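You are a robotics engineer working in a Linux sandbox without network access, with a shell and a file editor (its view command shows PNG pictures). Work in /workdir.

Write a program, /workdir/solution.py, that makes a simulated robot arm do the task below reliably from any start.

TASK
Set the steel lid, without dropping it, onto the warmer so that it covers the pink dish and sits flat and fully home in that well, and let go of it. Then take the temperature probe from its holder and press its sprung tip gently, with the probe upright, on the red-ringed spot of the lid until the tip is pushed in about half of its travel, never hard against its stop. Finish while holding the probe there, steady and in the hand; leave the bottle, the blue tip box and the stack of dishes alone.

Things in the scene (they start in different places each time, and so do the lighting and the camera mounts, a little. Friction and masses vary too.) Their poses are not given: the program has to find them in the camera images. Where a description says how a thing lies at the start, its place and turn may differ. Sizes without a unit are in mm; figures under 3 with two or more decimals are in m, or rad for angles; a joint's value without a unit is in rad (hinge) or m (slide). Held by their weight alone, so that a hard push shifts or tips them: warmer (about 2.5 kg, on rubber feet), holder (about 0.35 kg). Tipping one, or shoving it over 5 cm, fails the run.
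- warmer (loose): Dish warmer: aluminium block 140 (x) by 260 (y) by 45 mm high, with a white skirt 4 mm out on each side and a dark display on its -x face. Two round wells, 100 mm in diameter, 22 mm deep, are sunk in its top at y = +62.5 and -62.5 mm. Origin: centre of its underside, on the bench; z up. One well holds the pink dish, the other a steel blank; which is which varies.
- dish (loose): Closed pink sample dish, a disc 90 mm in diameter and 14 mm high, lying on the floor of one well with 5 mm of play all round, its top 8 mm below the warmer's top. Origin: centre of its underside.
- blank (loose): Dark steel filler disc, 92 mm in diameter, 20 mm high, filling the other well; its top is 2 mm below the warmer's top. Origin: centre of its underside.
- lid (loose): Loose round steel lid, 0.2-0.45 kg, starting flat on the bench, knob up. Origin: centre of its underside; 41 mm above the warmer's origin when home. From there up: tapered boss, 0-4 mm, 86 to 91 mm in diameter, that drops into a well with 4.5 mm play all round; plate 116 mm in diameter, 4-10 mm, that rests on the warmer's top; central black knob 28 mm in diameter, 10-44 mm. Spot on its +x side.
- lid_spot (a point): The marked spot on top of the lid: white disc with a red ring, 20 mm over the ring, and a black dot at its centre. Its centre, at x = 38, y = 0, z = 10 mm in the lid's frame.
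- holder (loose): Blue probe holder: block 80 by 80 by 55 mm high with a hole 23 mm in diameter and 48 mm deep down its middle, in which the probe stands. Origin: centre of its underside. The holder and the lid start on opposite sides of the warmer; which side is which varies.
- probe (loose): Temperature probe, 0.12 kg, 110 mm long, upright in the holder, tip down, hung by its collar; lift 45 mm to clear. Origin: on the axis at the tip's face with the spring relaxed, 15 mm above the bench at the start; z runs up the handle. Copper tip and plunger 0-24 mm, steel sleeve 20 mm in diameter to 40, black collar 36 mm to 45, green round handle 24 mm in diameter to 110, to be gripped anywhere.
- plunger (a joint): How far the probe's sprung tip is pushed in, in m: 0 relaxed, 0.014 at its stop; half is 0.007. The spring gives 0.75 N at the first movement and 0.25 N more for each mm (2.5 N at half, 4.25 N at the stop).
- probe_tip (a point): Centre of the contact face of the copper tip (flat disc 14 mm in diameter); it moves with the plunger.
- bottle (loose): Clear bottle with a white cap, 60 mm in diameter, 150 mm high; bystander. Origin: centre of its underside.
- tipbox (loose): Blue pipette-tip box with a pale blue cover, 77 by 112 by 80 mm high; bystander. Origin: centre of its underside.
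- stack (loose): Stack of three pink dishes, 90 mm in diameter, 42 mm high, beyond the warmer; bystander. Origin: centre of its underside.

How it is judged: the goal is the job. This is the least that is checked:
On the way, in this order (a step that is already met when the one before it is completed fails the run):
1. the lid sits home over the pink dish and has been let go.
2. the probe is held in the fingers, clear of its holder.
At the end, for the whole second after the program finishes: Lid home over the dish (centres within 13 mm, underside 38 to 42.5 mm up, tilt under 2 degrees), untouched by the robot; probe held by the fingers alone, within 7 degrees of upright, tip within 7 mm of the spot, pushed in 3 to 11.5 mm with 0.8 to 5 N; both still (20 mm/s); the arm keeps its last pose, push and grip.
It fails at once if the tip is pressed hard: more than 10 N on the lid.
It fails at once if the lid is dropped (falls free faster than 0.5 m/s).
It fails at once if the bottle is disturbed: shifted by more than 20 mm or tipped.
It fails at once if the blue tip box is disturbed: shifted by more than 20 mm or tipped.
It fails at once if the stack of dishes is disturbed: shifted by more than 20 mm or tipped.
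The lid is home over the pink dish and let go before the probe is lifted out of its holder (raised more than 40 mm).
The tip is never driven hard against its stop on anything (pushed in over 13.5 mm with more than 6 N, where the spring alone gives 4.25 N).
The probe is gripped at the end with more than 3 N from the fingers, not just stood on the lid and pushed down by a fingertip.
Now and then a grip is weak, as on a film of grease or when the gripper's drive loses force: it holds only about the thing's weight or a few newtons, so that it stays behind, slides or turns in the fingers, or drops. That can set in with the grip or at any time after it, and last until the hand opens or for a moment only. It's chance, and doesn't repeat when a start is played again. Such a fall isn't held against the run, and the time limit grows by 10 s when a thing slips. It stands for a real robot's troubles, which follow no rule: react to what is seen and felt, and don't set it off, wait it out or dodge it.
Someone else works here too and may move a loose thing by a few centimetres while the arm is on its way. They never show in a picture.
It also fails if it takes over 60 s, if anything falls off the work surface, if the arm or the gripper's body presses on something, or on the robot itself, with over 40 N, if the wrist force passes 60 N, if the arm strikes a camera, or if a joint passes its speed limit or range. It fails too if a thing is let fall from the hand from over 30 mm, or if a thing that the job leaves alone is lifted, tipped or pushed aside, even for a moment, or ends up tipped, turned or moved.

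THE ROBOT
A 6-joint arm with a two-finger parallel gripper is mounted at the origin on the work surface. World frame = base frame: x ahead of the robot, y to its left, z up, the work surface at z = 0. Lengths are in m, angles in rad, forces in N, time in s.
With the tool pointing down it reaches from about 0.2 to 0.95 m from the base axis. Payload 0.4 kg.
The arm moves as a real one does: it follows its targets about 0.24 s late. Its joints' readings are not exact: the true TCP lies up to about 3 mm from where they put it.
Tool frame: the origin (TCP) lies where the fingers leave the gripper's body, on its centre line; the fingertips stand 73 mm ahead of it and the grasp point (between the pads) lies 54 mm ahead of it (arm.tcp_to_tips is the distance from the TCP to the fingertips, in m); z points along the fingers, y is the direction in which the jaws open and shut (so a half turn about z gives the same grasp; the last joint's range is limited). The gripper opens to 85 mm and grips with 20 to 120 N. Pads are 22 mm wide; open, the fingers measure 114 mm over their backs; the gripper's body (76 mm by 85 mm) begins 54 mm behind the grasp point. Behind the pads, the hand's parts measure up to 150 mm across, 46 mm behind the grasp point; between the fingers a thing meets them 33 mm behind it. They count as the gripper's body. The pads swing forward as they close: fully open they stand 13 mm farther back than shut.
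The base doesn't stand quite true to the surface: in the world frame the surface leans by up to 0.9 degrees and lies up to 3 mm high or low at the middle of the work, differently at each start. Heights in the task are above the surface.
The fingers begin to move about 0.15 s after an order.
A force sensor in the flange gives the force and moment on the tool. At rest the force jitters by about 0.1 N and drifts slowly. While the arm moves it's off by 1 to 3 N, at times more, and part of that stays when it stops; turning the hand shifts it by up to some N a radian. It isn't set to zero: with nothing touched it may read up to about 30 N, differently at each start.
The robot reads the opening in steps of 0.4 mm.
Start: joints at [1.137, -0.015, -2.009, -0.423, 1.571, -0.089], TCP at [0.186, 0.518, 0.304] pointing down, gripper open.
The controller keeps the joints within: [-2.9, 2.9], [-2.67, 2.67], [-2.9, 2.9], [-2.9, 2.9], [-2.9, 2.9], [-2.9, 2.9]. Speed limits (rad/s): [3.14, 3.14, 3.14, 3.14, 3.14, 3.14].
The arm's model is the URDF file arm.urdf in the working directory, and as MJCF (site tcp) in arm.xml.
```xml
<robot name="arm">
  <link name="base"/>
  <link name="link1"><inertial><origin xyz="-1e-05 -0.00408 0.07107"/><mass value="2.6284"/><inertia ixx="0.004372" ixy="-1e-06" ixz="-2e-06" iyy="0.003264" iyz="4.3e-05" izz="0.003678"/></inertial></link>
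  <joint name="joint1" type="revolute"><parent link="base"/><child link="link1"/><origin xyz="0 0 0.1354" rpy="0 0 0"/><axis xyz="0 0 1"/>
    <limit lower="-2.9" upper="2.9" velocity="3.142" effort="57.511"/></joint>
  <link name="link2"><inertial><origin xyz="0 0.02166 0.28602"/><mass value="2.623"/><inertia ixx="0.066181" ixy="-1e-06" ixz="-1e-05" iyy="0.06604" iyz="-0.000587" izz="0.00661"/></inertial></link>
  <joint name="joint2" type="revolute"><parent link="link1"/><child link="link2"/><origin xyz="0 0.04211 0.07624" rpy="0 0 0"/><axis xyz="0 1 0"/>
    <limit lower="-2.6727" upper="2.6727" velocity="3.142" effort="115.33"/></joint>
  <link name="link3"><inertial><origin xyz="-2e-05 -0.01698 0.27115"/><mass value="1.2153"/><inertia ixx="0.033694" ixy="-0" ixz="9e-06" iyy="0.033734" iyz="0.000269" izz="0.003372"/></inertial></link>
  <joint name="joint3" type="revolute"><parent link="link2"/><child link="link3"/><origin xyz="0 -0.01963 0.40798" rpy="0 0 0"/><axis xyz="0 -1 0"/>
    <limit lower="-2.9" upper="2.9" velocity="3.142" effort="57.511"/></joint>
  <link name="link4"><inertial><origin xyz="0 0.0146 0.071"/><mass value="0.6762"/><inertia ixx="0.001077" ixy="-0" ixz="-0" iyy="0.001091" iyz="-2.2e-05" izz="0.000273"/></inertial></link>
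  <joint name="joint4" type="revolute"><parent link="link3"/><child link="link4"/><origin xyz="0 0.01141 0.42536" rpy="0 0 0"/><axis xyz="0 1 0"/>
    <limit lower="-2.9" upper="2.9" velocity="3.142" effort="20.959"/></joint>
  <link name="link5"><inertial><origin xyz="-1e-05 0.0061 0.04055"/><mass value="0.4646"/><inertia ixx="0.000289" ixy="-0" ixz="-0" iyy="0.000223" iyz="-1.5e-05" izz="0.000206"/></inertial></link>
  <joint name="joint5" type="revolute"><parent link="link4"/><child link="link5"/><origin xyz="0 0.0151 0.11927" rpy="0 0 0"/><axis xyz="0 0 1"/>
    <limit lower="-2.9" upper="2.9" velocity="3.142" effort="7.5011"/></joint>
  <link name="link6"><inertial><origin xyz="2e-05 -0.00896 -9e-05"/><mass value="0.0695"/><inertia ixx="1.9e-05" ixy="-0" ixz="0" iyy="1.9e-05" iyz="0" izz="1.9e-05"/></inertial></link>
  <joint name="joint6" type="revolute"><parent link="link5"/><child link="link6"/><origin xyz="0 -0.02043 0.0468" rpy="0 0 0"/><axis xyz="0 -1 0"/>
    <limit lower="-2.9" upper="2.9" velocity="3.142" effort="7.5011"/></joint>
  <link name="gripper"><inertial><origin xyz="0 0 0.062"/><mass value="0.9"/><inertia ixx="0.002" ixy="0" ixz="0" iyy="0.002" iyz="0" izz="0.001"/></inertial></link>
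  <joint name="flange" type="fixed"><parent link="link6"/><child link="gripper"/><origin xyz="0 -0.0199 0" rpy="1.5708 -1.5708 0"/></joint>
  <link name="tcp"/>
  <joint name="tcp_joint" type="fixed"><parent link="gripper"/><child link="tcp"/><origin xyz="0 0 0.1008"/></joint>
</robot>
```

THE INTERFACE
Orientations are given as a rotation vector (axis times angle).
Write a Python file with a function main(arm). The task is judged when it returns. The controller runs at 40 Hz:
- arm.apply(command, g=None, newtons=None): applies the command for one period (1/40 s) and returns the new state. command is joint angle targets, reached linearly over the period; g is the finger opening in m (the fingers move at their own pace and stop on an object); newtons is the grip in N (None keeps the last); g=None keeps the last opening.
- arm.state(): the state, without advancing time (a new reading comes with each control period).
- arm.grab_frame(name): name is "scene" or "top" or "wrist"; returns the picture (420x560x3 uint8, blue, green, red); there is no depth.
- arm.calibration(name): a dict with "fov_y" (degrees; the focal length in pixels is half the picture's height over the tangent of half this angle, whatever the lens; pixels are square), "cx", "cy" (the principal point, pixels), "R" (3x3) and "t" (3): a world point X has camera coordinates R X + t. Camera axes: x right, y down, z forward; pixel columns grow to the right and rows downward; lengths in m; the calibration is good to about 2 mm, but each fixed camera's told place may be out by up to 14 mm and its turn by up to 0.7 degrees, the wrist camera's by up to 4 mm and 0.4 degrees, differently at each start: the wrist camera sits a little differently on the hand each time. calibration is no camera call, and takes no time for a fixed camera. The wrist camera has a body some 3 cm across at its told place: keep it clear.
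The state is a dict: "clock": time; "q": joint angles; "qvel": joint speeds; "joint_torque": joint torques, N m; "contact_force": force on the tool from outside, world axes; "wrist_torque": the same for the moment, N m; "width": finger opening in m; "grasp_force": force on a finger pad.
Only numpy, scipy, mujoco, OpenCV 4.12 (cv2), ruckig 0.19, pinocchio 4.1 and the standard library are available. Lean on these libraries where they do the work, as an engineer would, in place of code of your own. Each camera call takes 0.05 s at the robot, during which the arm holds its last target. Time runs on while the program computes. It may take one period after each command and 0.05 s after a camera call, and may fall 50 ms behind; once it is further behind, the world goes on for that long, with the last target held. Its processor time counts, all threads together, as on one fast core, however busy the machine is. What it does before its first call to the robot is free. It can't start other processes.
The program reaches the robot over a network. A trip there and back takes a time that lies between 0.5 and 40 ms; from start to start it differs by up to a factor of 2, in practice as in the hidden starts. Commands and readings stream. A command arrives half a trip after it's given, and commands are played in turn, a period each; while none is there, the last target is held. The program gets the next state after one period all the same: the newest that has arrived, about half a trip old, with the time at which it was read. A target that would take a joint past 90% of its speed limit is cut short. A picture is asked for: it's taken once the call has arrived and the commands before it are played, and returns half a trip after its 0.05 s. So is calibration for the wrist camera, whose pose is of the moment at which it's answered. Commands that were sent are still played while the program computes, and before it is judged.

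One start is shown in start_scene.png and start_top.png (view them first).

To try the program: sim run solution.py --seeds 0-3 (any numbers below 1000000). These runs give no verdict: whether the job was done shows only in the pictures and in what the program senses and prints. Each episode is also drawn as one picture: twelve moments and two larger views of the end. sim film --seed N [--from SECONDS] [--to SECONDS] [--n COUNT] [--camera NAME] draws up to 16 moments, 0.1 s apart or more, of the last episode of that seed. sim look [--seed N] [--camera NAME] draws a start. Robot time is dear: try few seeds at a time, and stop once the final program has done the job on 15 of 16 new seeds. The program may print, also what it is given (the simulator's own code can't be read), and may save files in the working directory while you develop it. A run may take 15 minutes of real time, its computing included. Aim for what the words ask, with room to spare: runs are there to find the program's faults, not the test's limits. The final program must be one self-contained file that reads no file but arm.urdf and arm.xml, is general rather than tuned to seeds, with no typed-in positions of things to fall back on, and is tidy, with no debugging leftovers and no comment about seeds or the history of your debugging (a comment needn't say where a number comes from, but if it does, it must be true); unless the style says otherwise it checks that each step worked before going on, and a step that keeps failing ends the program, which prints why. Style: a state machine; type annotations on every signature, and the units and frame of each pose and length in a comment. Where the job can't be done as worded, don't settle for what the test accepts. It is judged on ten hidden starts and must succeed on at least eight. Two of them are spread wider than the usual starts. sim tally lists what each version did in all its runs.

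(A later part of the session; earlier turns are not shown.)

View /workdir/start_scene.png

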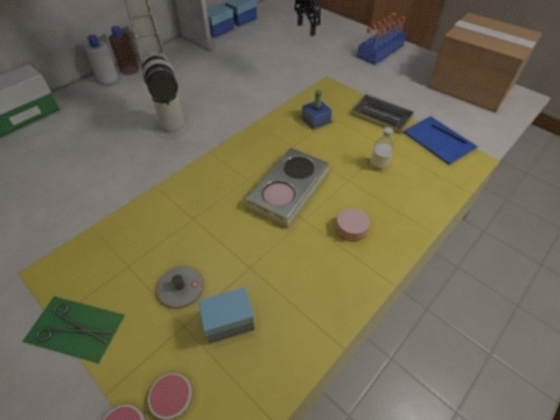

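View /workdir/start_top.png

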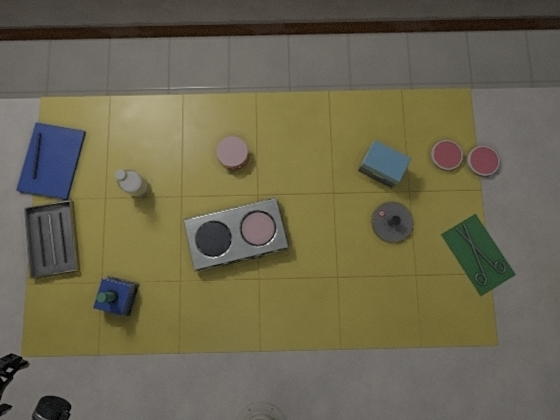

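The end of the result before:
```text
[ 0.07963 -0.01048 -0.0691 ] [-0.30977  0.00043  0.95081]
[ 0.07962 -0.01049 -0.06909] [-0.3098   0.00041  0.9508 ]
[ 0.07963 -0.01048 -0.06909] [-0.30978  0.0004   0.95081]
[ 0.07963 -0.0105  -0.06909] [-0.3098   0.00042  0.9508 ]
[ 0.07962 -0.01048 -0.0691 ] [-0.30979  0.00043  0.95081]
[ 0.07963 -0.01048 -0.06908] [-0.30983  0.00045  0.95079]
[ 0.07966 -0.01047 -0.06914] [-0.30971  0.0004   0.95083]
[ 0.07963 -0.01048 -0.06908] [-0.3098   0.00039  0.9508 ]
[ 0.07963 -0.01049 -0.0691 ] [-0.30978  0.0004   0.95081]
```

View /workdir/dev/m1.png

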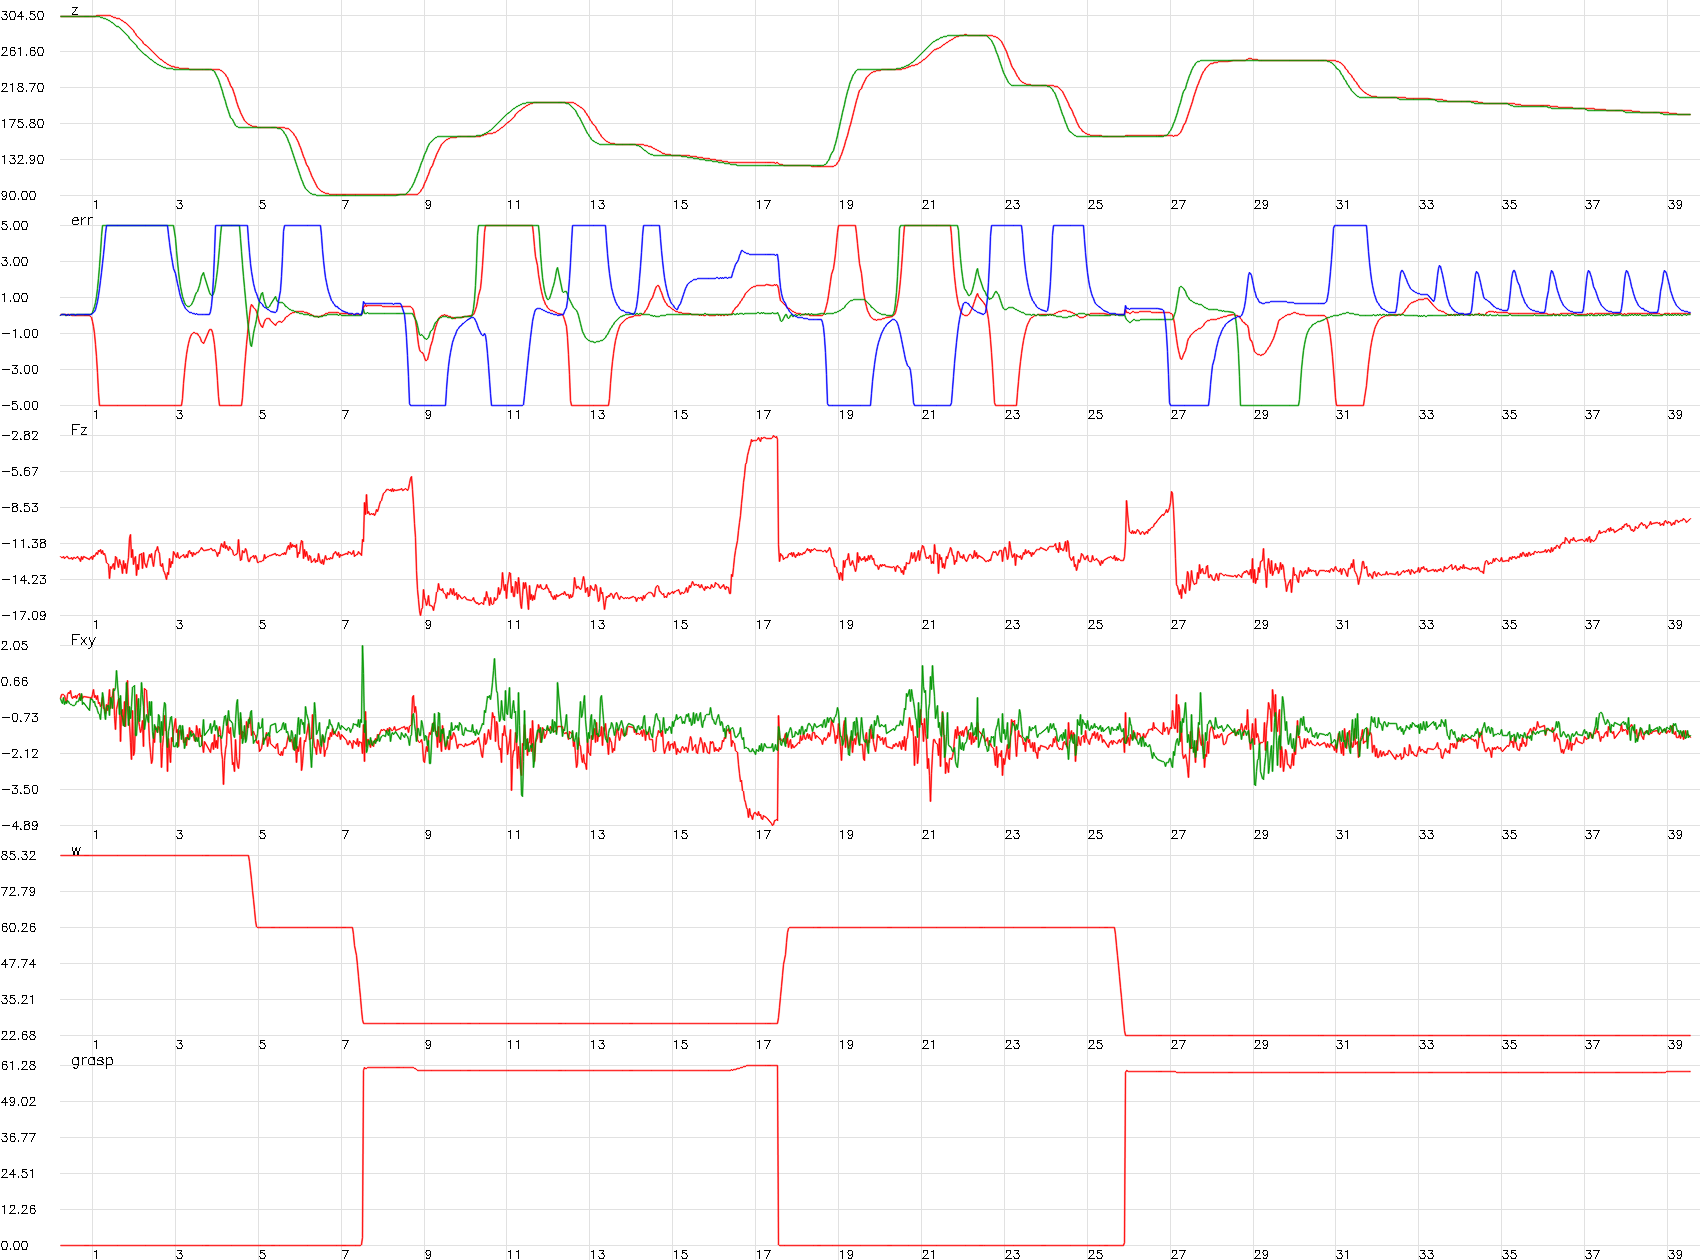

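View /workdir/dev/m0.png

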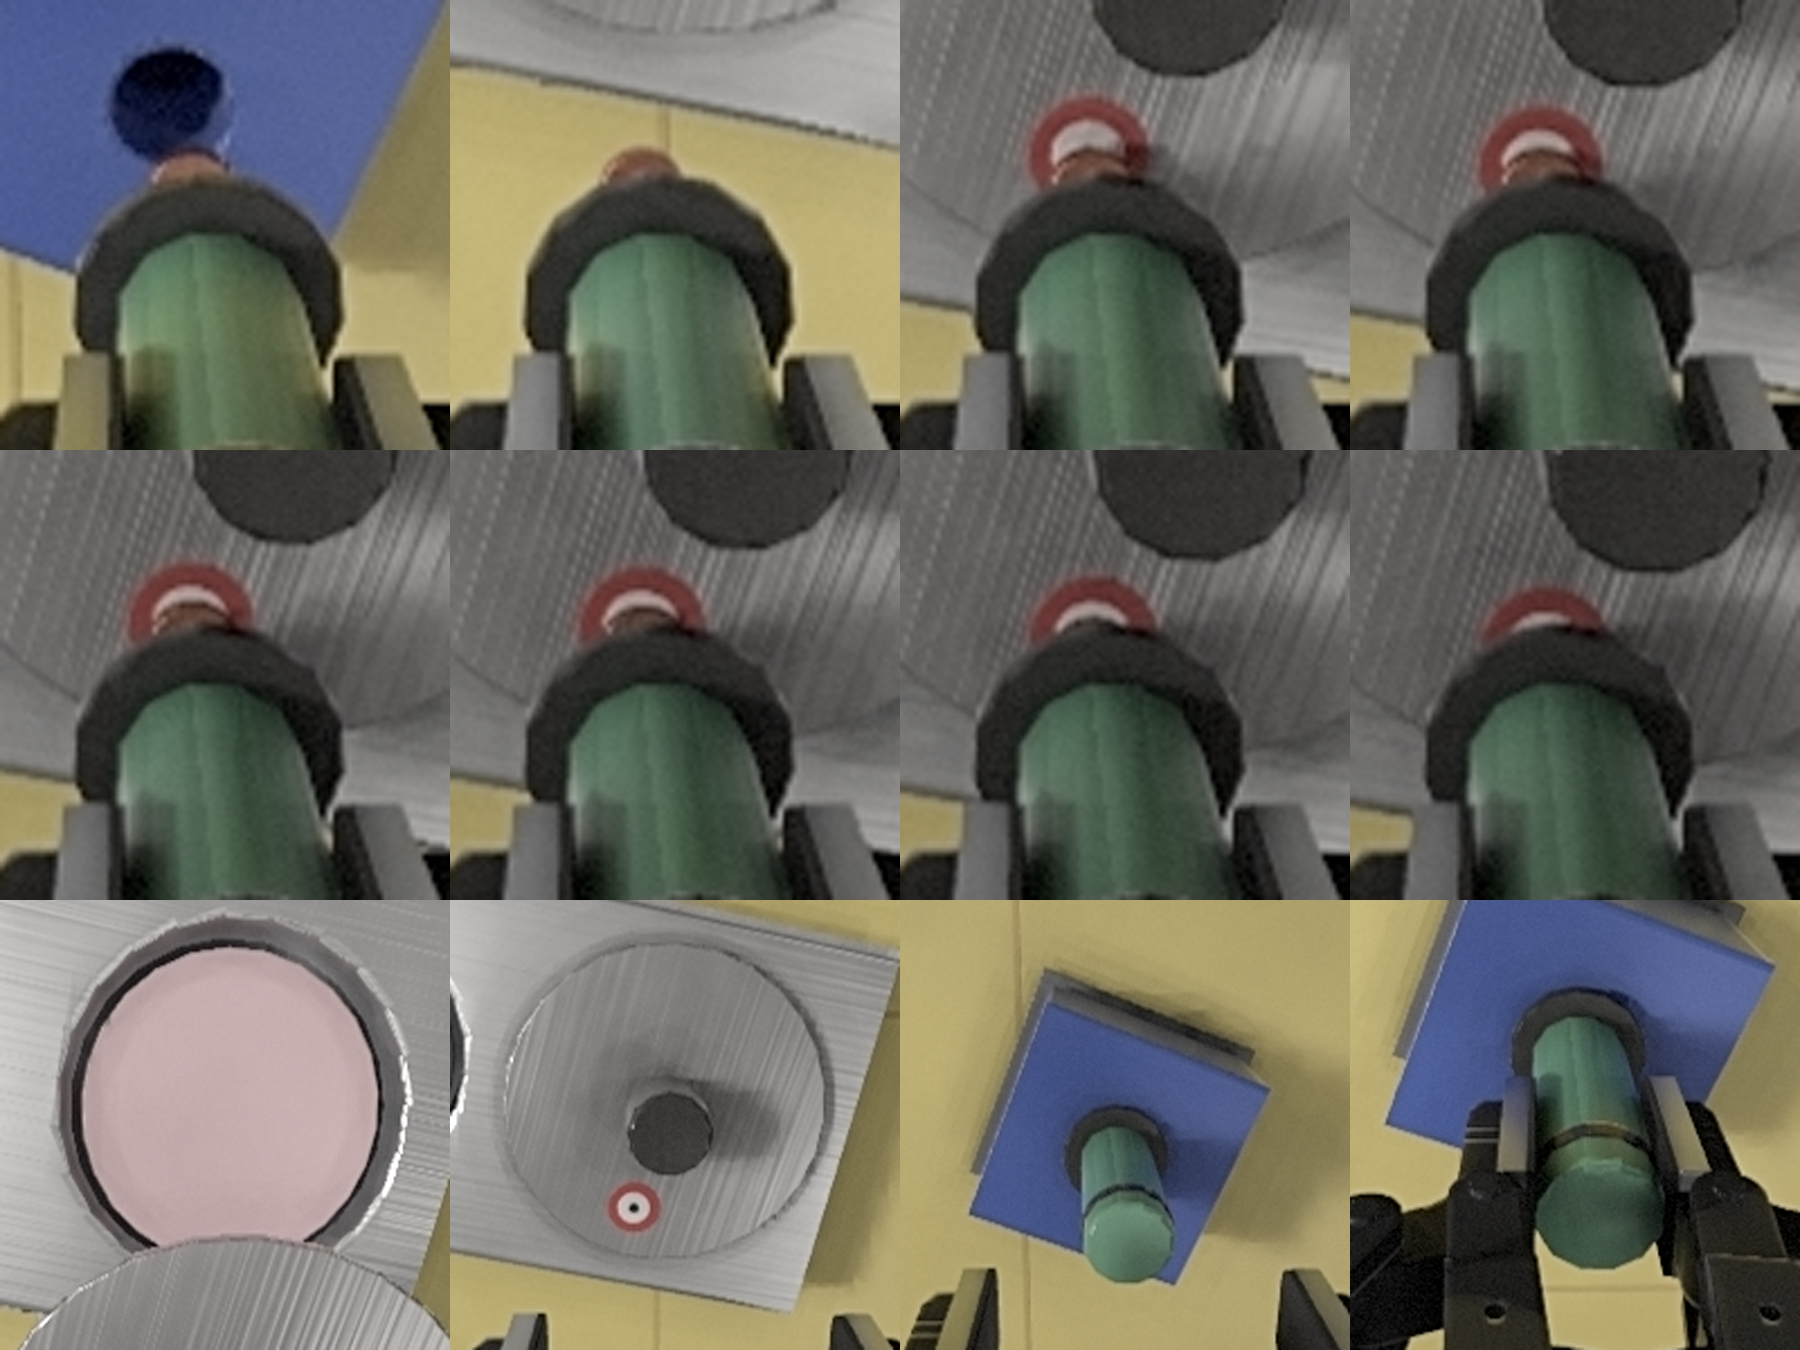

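```bash
cd /workdir; cat > dev/head.py <<'E'
"""Seat the lid over the pink dish, then press the temperature probe on the lid's spot.

Units are m, rad, N and s unless a comment says px. Frames:
  world  the robot's base: x ahead, y left, z up;
  tool   origin at the TCP, z along the fingers, y along the jaws, x toward the wrist camera.
The top camera finds things roughly. The wrist camera measures both the thing in the hand and
the place it must go to, so that the error of the camera's mount cancels. Contact is felt.
"""
from __future__ import annotations

from collections import Counter, deque
from dataclasses import dataclass
from enum import Enum, auto
from typing import Any, Callable

import cv2
import mujoco
import numpy as np
import ruckig
from scipy.spatial.transform import Rotation

Array = np.ndarray
UP = np.array([0.0, 0.0, 1.0])

# Sizes of the things, m. Heights are along the thing's own z, from its origin.
WARMER_TOP, WELL_RADIUS, WELL_PITCH = 0.045, 0.050, 0.125
DISH_TOP, DISH_RADIUS = 0.037, 0.045            # the top is above the warmer's origin
LID_HOME, LID_TOP, LID_RADIUS = 0.041, 0.010, 0.058
KNOB_TOP, KNOB_RADIUS = 0.044, 0.014
SPOT_OFFSET, SPOT_RADIUS = 0.038, 0.010
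HOLDER_TOP, HOLDER_HALF = 0.055, 0.040
PROBE_LENGTH, PROBE_REST = 0.110, 0.015         # rest: the tip's height in the holder
COLLAR_TOP, COLLAR_RADIUS, HANDLE_RADIUS = 0.045, 0.018, 0.012
BOTTLE_TOP, BOTTLE_RADIUS = 0.150, 0.030
TIPBOX_TOP, TIPBOX_HALF = 0.080, (0.0385, 0.056)
E
cat > dev/vision.py <<'E'


# ---------------------------------------------------------------------------- geometry

def heading(yaw: float) -> Array:
    """Horizontal unit vector (world) at `yaw` rad from world x."""
    return np.array([np.cos(yaw), np.sin(yaw), 0.0])


def gap(a: Array, b: Array) -> float:
    """Horizontal distance (m) between two world points."""
    return float(np.hypot(a[0] - b[0], a[1] - b[1]))


def ramp(value: Array, zero: float, one: float) -> Array:
    """Soft threshold: 0 at `zero`, 1 at `one`."""
    return np.clip((value - zero) / (one - zero), 0.0, 1.0)


def arc(radius: float, middle: float = 0.0, span: float = np.pi, count: int = 48) -> Array:
    """Counter-clockwise arc about z of `radius` m, `middle` +- `span` rad, as an outline.

    An outline is an array (2, count, 3) of points (m) and of points just ahead of them.
    """
    angle = middle + span * (np.arange(count) * 2 + 1 - count) / count + np.array([[0.0], [0.01]])
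    return radius * np.stack([np.cos(angle), np.sin(angle), 0 * angle], axis=-1)


def square(half: float, count: int = 14) -> Array:
    """Counter-clockwise outline of a square of half-width `half` m, without its corners."""
    along = np.linspace(-0.8, 0.8, count) + np.array([[0.0], [0.01]])
    side = half * np.stack([np.ones_like(along), along, 0 * along], axis=-1)
    return np.concatenate([side @ turn(k * np.pi / 2 * UP).T for k in range(4)], axis=1)


def turn(rotvec: Array) -> Array:
    """Rotation matrix of a rotation vector (rad)."""
    return cv2.Rodrigues(np.asarray(rotvec, float))[0]


# ---------------------------------------------------------------------------- pictures

class Colours:
    """Soft colour classes of an array of (lightness, red-green, yellow-blue) log features."""

    def __init__(self, features: Array) -> None:
        self.light, self.red, self.yellow = np.moveaxis(features, -1, 0)

    @property
    def grey(self) -> Array:
        return ramp(abs(self.red), 0.15, 0.08) * ramp(abs(self.yellow), 0.30, 0.15)

    @property
    def pink(self) -> Array:
        return ramp(self.red, 0.06, 0.13) * ramp(self.yellow, 0.35, 0.2)

    @property
    def green(self) -> Array:
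        return ramp(self.red, -0.06, -0.22) * ramp(self.yellow - self.red / 2, -0.02, 0.08)

    @property
    def blue(self) -> Array:
        return ramp(self.yellow - self.red / 2, -0.10, -0.25)

    @property
    def pale_blue(self) -> Array:
        bluer = self.red / 2 - self.yellow
        return ramp(self.red, -0.05, -0.12) * ramp(bluer, -0.03, 0.03) * ramp(bluer, 0.35, 0.25)


class View:
    """A white-balanced picture with the pose of its camera (X_camera = rot X_world + shift)."""

    def __init__(self, picture: Array, lens: dict[str, Any], rot: Array, shift: Array) -> None:
        focal = picture.shape[0] / 2 / np.tan(np.radians(lens["fov_y"]) / 2)        # px
        self.lens = np.array([[focal, 0, lens["cx"]], [0, focal, lens["cy"]], [0, 0, 1]])
        self.rot, self.shift = rot, shift
        self.eye = -rot.T @ shift                                                   # world, m
        mix = np.array([[0, 1, 0], [0, -1, 1], [-1, 0.5, 0.5]], np.float32)
        smooth = cv2.GaussianBlur(picture.astype(np.float32), (0, 0), 0.7)
        self.features = cv2.transform(cv2.log(smooth + 12), mix)
        sparse = self.features[::6, ::6].reshape(-1, 3)
        neutral = (sparse[:, 0] > 4.4) & (abs(sparse[:, 1]) < 0.12) & (abs(sparse[:, 2]) < 0.18)
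        if neutral.sum() > 100:
            self.features[..., 1:] -= np.median(sparse[neutral, 1:], axis=0)

    def project(self, points: Array) -> Array:
        """Pixels of world points (m)."""
        rays = (points @ self.rot.T + self.shift) @ self.lens.T
        return rays[..., :2] / rays[..., 2:]

    def sample(self, pixels: Array) -> Array:
        """Features at an array (rows, columns, 2) of pixels; the border repeats outward."""
        return cv2.remap(self.features, pixels.astype(np.float32), None, cv2.INTER_LINEAR,
                         borderMode=cv2.BORDER_REPLICATE)

    def shows(self, pixels: Array) -> Array:
        """Which pixels lie inside the picture."""
        return ((pixels > 2) & (pixels < np.array(self.features.shape[1::-1]) - 3)).all(axis=-1)

    def bearing(self, point: Array) -> float:
        """Yaw (rad, world) from a world point toward the camera."""
        return float(np.arctan2(self.eye[1] - point[1], self.eye[0] - point[0]))


class Plan:
    """A grid over the bench (rows along world x, columns along y) on which things are sought."""

    def __init__(self, view: View, centre: Array, half: tuple[float, float], cell: float) -> None:
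        """`centre` (world), the half-widths `half` and the size of a `cell` are in m."""
        self.view, self.cell = view, cell
        self.x = centre[0] + np.arange(-half[0], half[0], cell)[:, None]
        self.y = centre[1] + np.arange(-half[1], half[1], cell)[None, :]

    def at(self, height: float) -> Colours:
        """The picture laid on the horizontal plane at `height` (world z, m); black if unseen."""
        plane = np.array([[0, self.cell, self.x[0, 0]], [self.cell, 0, self.y[0, 0]], [0, 0, height]])
        warp = self.view.rot @ plane
        warp[:, 2] += self.view.shift
        return Colours(cv2.warpPerspective(
            self.view.features, self.view.lens @ warp, (self.y.size, self.x.size),
            flags=cv2.INTER_LINEAR | cv2.WARP_INVERSE_MAP, borderValue=(4.5, 0.0, 0.5)))

    def mean(self, values: Array, inner: float, outer: float) -> Array:
        """Mean of `values` over a ring of radii `inner` to `outer` (m) about each cell."""
        steps = np.arange(-int(outer / self.cell), int(outer / self.cell) + 1) * self.cell
        radius = np.hypot(steps[:, None], steps[None, :])
        kernel = ((radius >= inner) & (radius <= outer)).astype(np.float32)
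        return cv2.filter2D(values.astype(np.float32), -1, kernel / kernel.sum())

    def distance(self, point: Array) -> Array:
        """Horizontal distance (m) of each cell from a world point."""
        return np.hypot(self.x - point[0], self.y - point[1])

    def best(self, score: Array, least: float, height: float) -> Array | None:
        """World point (m), at `height`, of the best cell, if that scores at least `least`."""
        row, column = np.unravel_index(np.argmax(score), score.shape)
        DBG(self,score[row, column],least)
        if score[row, column] < least:
            return None
        return np.array([self.x[row, 0], self.y[0, column], height])


def fit_outline(view: View, outline: Callable[[Array], Array], start: Array, spread: Array,
                contrast: tuple[float, float, float], reach: float = 6.0,
                signed: bool = True) -> tuple[Array, float]:
    """Fit the parameters of a world `outline` to the edges within `reach` px of it.

    `spread` is the standard deviation of each parameter about `start`. `contrast` weighs the
    features' change from inside to outside. Returns the parameters and the share of the outline
    that lies on an edge.
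    """
    values, support = np.array(start, float), 0.0
    for limit in (reach, max(reach / 2, 2.5), 2.5):
        pixels, ahead = view.project(outline(values))
        along = ahead - pixels
        normal = np.c_[-along[:, 1], along[:, 0]] / np.linalg.norm(along, axis=1)[:, None]
        offsets = np.arange(-limit - 0.75, limit + 0.76, 0.25)                      # px, outward
        profile = view.sample(pixels[:, None] + offsets[None, :, None] * normal[:, None])
        change = (profile[:, 6:] - profile[:, :-6]) * np.array(contrast)
        edge = change.sum(axis=2) if signed else np.linalg.norm(change, axis=2)
        found = offsets[3:-3][edge.argmax(axis=1)]
        usable = (edge.max(axis=1) > 0.04) & (abs(found) < limit) & view.shows(pixels)
        slope = np.stack([((view.project(outline(values + step)[0]) - pixels) * normal).sum(axis=1)
                          for step in np.diag(spread * 0.01)], axis=1) / 0.01
        prior, move = (values - start) / spread, np.zeros(len(values))
        for scale in (limit, limit / 2, 1.0, 0.7, 0.7):
            weight = usable / (1 + ((found - slope @ move) / scale) ** 2) ** 2
            move = np.linalg.solve(slope.T @ (weight[:, None] * slope) + np.eye(len(values)),
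                                   slope.T @ (weight * found) - prior)
        values += move * spread
        support = float(np.mean(usable & (abs(found - slope @ move) < 1.2)))
    DBGFIT(view,outline(values)[0],support)
    return values, support


def fit_shift(view: View, outline: Array, centre: Array, height_spread: float,
              contrast: tuple[float, float, float], reach: float = 6.0,
              signed: bool = True) -> tuple[Array, float]:
    """Fit the world position (m) of a level outline, its height good to `height_spread` m."""
    spread = np.array([0.01, 0.01, height_spread])
    return fit_outline(view, lambda at: outline + at, centre, spread, contrast, reach, signed)
E
cat > dev/dbg.py <<'E'
SC=[];FITS=[]
def DBG(p,s,l): SC.append(round(float(s),2))
def DBGFIT(v,P,s): FITS.append((v.project(P),s))
E
cat > dev/t1.py <<'E'
import pickle
exec(open('dev/head.py').read()+open('dev/vision.py').read()+open('dev/dbg.py').read())
import sys; sys.path.insert(0,'dev'); from sheet import sheet; from plot import fk
np.set_printoptions(precision=1,suppress=True)
L=pickle.load(open('dev/logs/274.888.pkl','rb'))
def V(i):
    c=L['W'][i][1]; return View(L['F'][i][1],c,c['R'],c['t'])
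ims=[]
def show(i):
    im=cv2.resize(L['F'][i][1],None,fx=2,fy=2,interpolation=cv2.INTER_CUBIC)
    for P,s in FITS:
        for u in P: cv2.circle(im,tuple(np.round(u*2+.5).astype(int)),1,(0,0,255),-1)
    FITS.clear(); ims.append(im[:700,250:850] if i!=12 else im[:700,100:700])
def P(n,r): print(n,r[0]*1e3,round(r[1],2))
for i in (3,4,5,6,7,8,9,10,11,12,18,19):
    v=V(i); t=fk(L['F'][i][2]['q'])[0]
    g=np.array([.574,.34,.01]) if i<7 else t-[0,0,.08] if i<11 else np.array([.601,.001,.048])
    a=arc(.058) if i not in range(5,12) else arc(.058,0,1.7)
    print('--',i,t*1e3)
    P('plate chroma',fit_shift(v,a,g,.01,(0,0,1),8)); FITS.clear()
    r=fit_shift(v,a,g,.01,(.5,1,1),8,False); P('plate any',r)
    P('knob',fit_shift(v,arc(.014,v.bearing(g)+np.pi,1.8,24),r[0]+[0,0,.034],1e-5,(1,0,0),5))
    if i==8:
        r=fit_shift(v,arc(.045),np.array([.601,.001,.037]),.01,(0,-1,0)); P('dish',r)
        P('rim',fit_shift(v,arc(.05),r[0]+[0,0,.008],.005,(1,0,0),4))
    if i>=8: P('blank',fit_shift(v,arc(.05),np.array([.629,.123,.043]),.005,(1,0,0),8))
    if i>=12: P('spot',fit_shift(v,arc(.01,count=24),np.array([.567,.012,.048]),1e-5,(0,-1,0),4))
    if i in(3,4,7,8,9,12): show(i)
    FITS.clear()
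for i in (13,14,15):
    v=V(i); r=fit_outline(v,lambda p:square(.04)@turn(p[3]*UP).T+p[:3],np.array([.527,-.256,.055,-.37]),np.array([.01,.01,.01,.1]),(0,0,1),8); P('holder',r)
    P('top',fit_shift(v,arc(.012,v.bearing(r[0])+np.pi,1.6,24),r[0][:3]+[0,0,.07],1e-5,(0,1,0),6))
    P('base',fit_shift(v,arc(.012,v.bearing(r[0]),1.4,24),r[0][:3]+[0,0,.005],1e-5,(0,1,0),6))
    show(i)
sheet(ims,3,'dev/m0.png')
E
python dev/t1.py
```

View /workdir/dev/m0.png

```text
-- 3 [547.  357.5 240. ]
plate chroma [574.5 339.9  10.6] 0.98
plate any [574.4 340.1  11.1] 1.0
knob [575.1 339.6  45.1] 0.88
-- 4 [573.4 341.1 170.1]
plate chroma [574.  341.2  10.6] 0.98
plate any [573.8 341.4  11.5] 1.0
knob [574.7 340.9  45.5] 0.96
-- 5 [574.1 340.   90.2]
plate chroma [574.5 340.6  11.8] 0.96
plate any [574.2 340.7  12.2] 0.96
knob [575.8 340.3  46.2] 0.67
-- 6 [574.5 340.1  90.6]
plate chroma [575.  339.2  12.3] 0.96
plate any [574.7 339.2  12.1] 0.96
knob [575.9 339.2  46.1] 0.79
-- 7 [574.  339.9 159.8]
plate chroma [574.1 338.7  81.4] 0.96
plate any [574.1 338.9  81.4] 0.98
knob [575.5 339.1 115.4] 0.79
-- 8 [518.    1.5 200. ]
plate chroma [518.5   0.1 121.3] 0.58
plate any [518.4   0.2 121.1] 0.83
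knob [518.9   0.1 155.1] 0.83
dish [600.7  -1.1  43.3] 0.75
rim [601.1  -1.9  45.5] 0.81
blank [626.4 120.4  46.8] 0.65
-- 9 [600.9   1.1 150.1]
plate chroma [601.1  -0.4  70.8] 0.1
plate any [601.7  -0.3  69.4] 0.58
knob [600.5  -0.3 103.4] 0.88
blank [626.8 121.7  47.1] 0.77
-- 10 [602.7   1.1 128.2]
plate chroma [602.7   1.1  48.2] 0.0
plate any [603.2   0.4  49.4] 0.88
knob [604.3  -0.2  83.4] 0.71
blank [626.8 121.5  47.1] 0.67
-- 11 [601.    1.1 124.5]
plate chroma [601.   1.  48.] 0.0
plate any [603.    0.3  50. ] 0.81
knob [604.7   0.   84. ] 0.71
blank [626.7 121.5  46.8] 0.62
-- 12 [580.9   1.  239.7]
plate chroma [601.   1.  48.] 0.0
plate any [603.3   0.4  48. ] 0.54
knob [603.9  -0.2  82. ] 0.96
blank [626.7 122.1  46.9] 0.96
spot [566.3  11.4  48. ] 1.0
-- 18 [537.   11.7 250.6]
plate chroma [601.   1.  48.] 0.0
plate any [603.6   0.6  48.5] 0.54
knob [604.1   0.5  82.5] 0.96
blank [626.5 122.4  46.6] 0.98
spot [566.8  11.4  48. ] 1.0
-- 19 [567.   12.  206.1]
plate chroma [601.   1.  48.] 0.0
plate any [603.3   0.5  48.7] 0.6
knob [604.    0.   82.7] 0.96
blank [626.6 121.9  47.1] 0.98
spot [565.9  11.   48. ] 0.71
holder [ 528.6 -255.9   61.7 -374.2] 0.86
top [ 526.7 -256.7  131.7] 0.33
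base [ 526.5 -255.6   66.7] 0.88
holder [ 524.3 -256.6   50.4 -370.4] 0.91
top [ 524.7 -257.1  120.4] 0.88
base [ 524.  -255.8   55.4] 0.88
holder [ 524.1 -256.7   50.8 -370.6] 0.82
top [ 524.7 -257.1  120.8] 0.62
base [ 523.5 -256.2   55.8] 0.96
```

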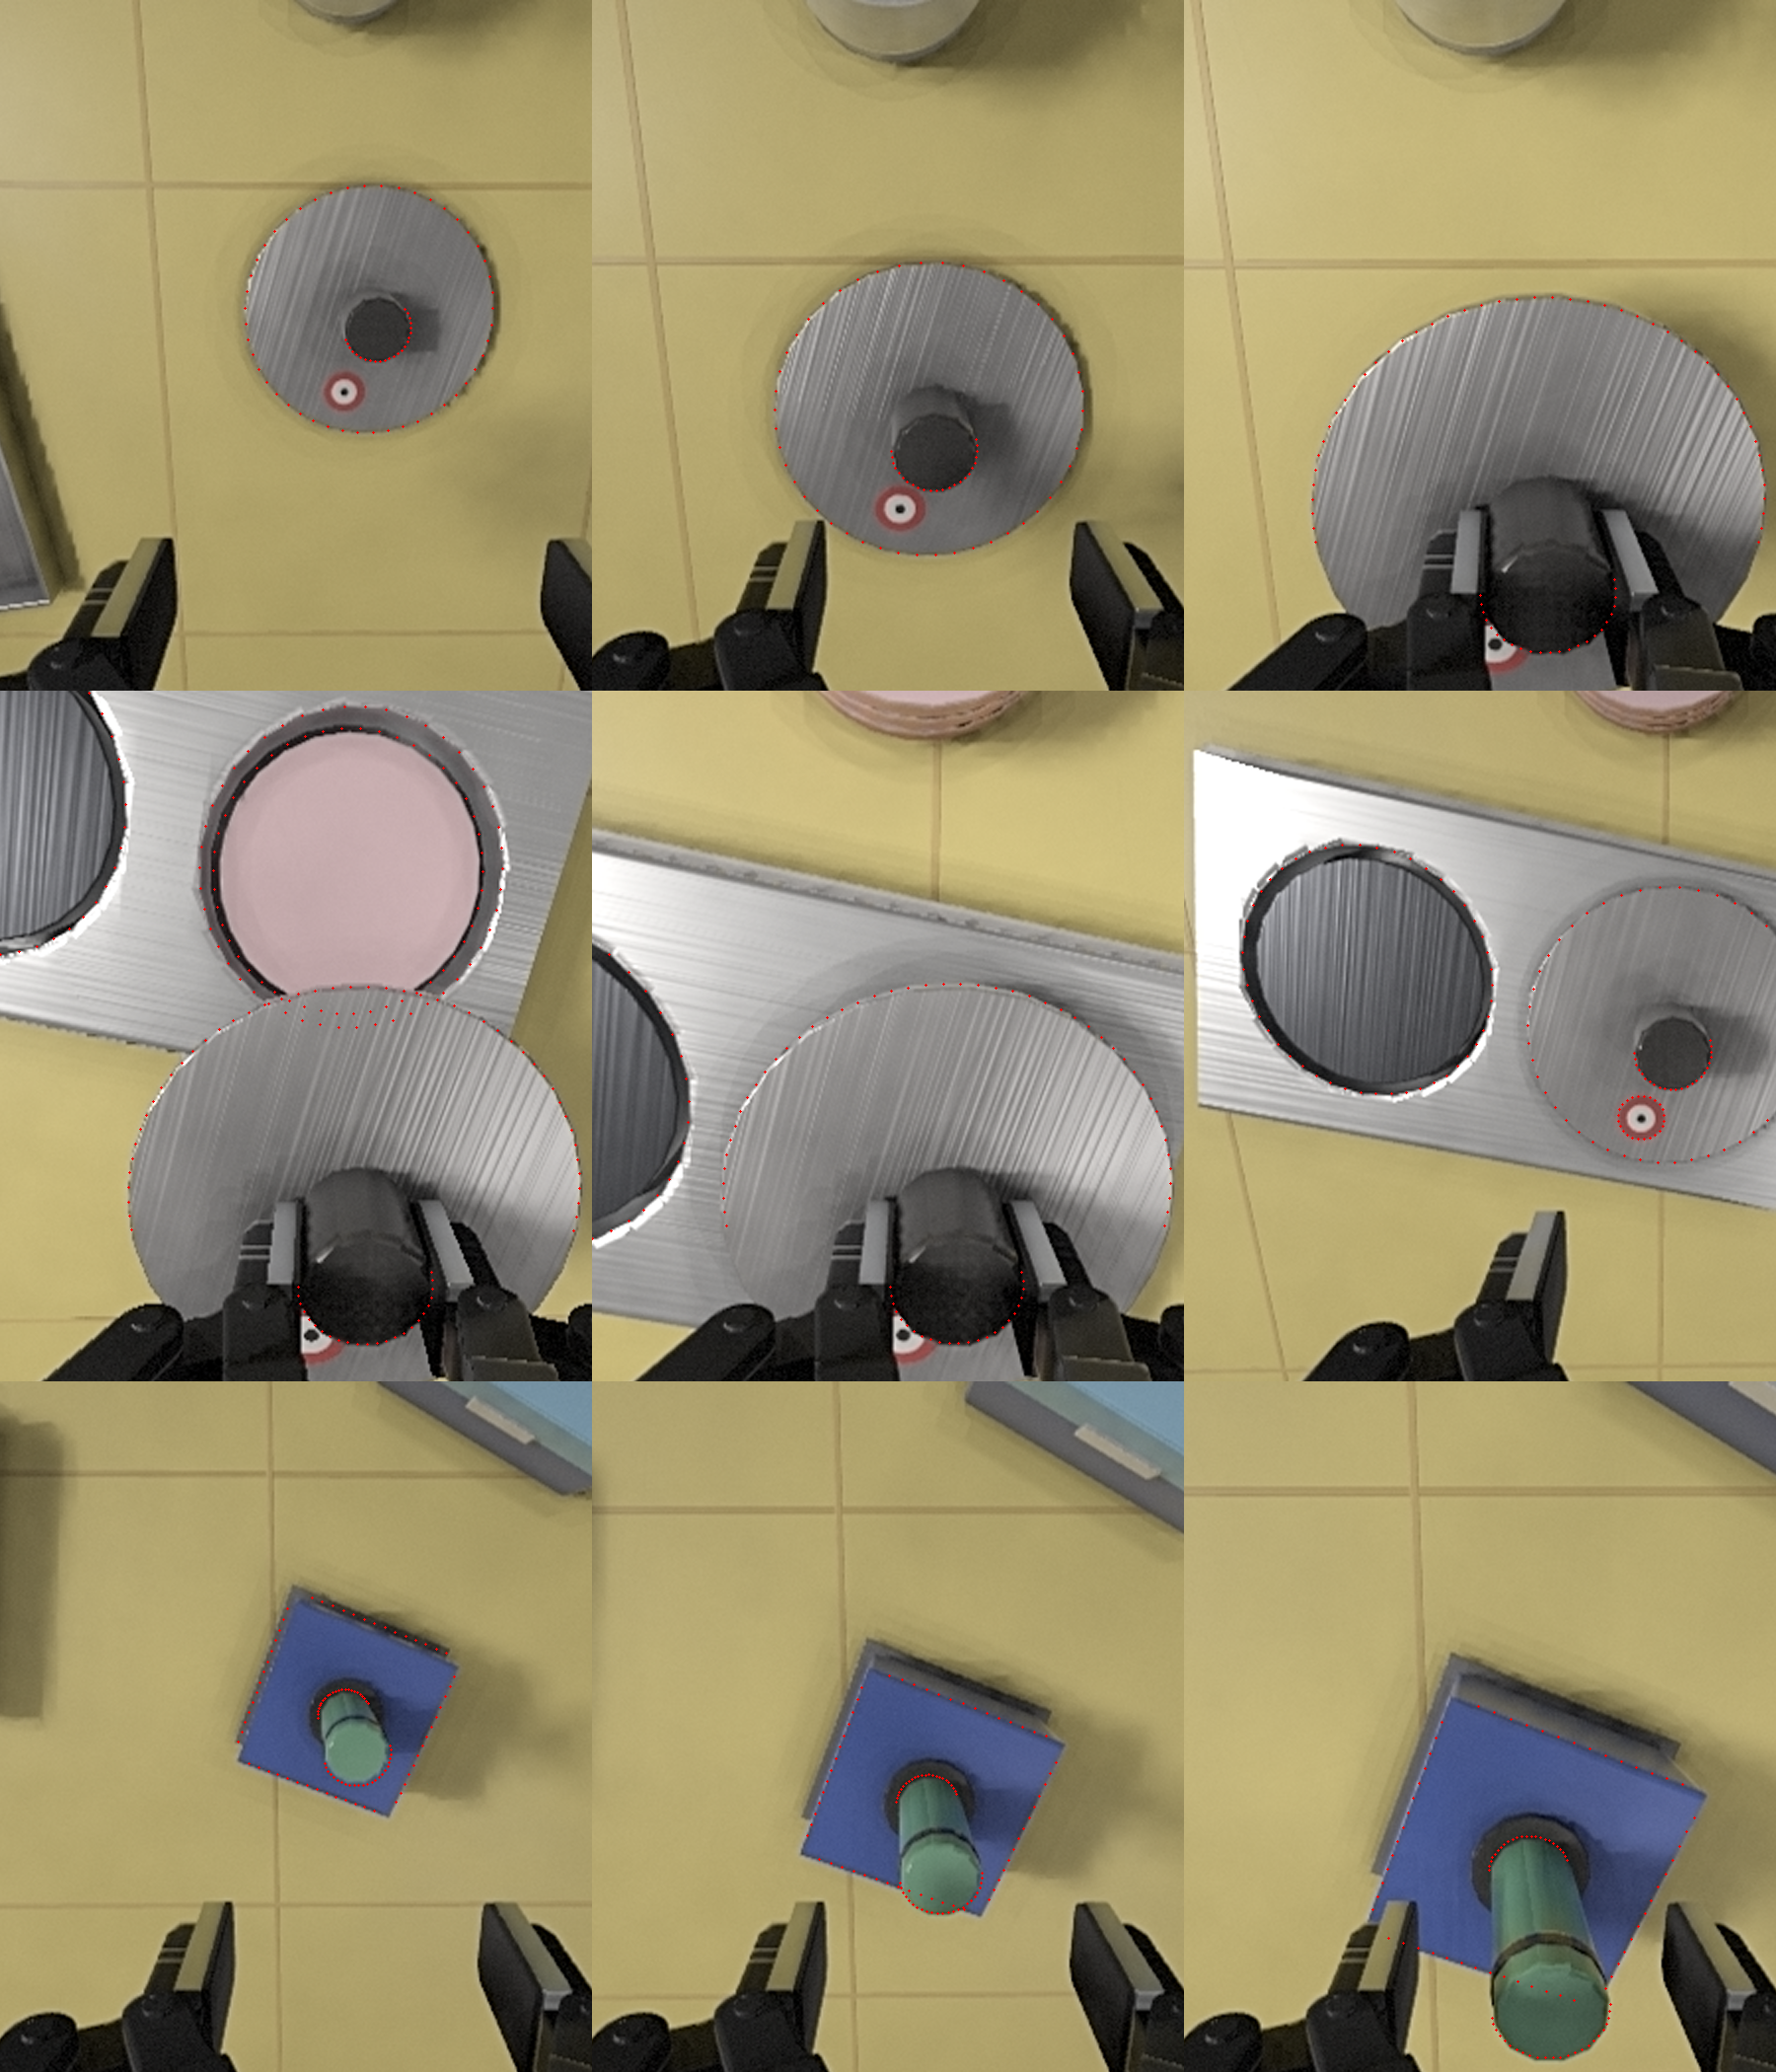

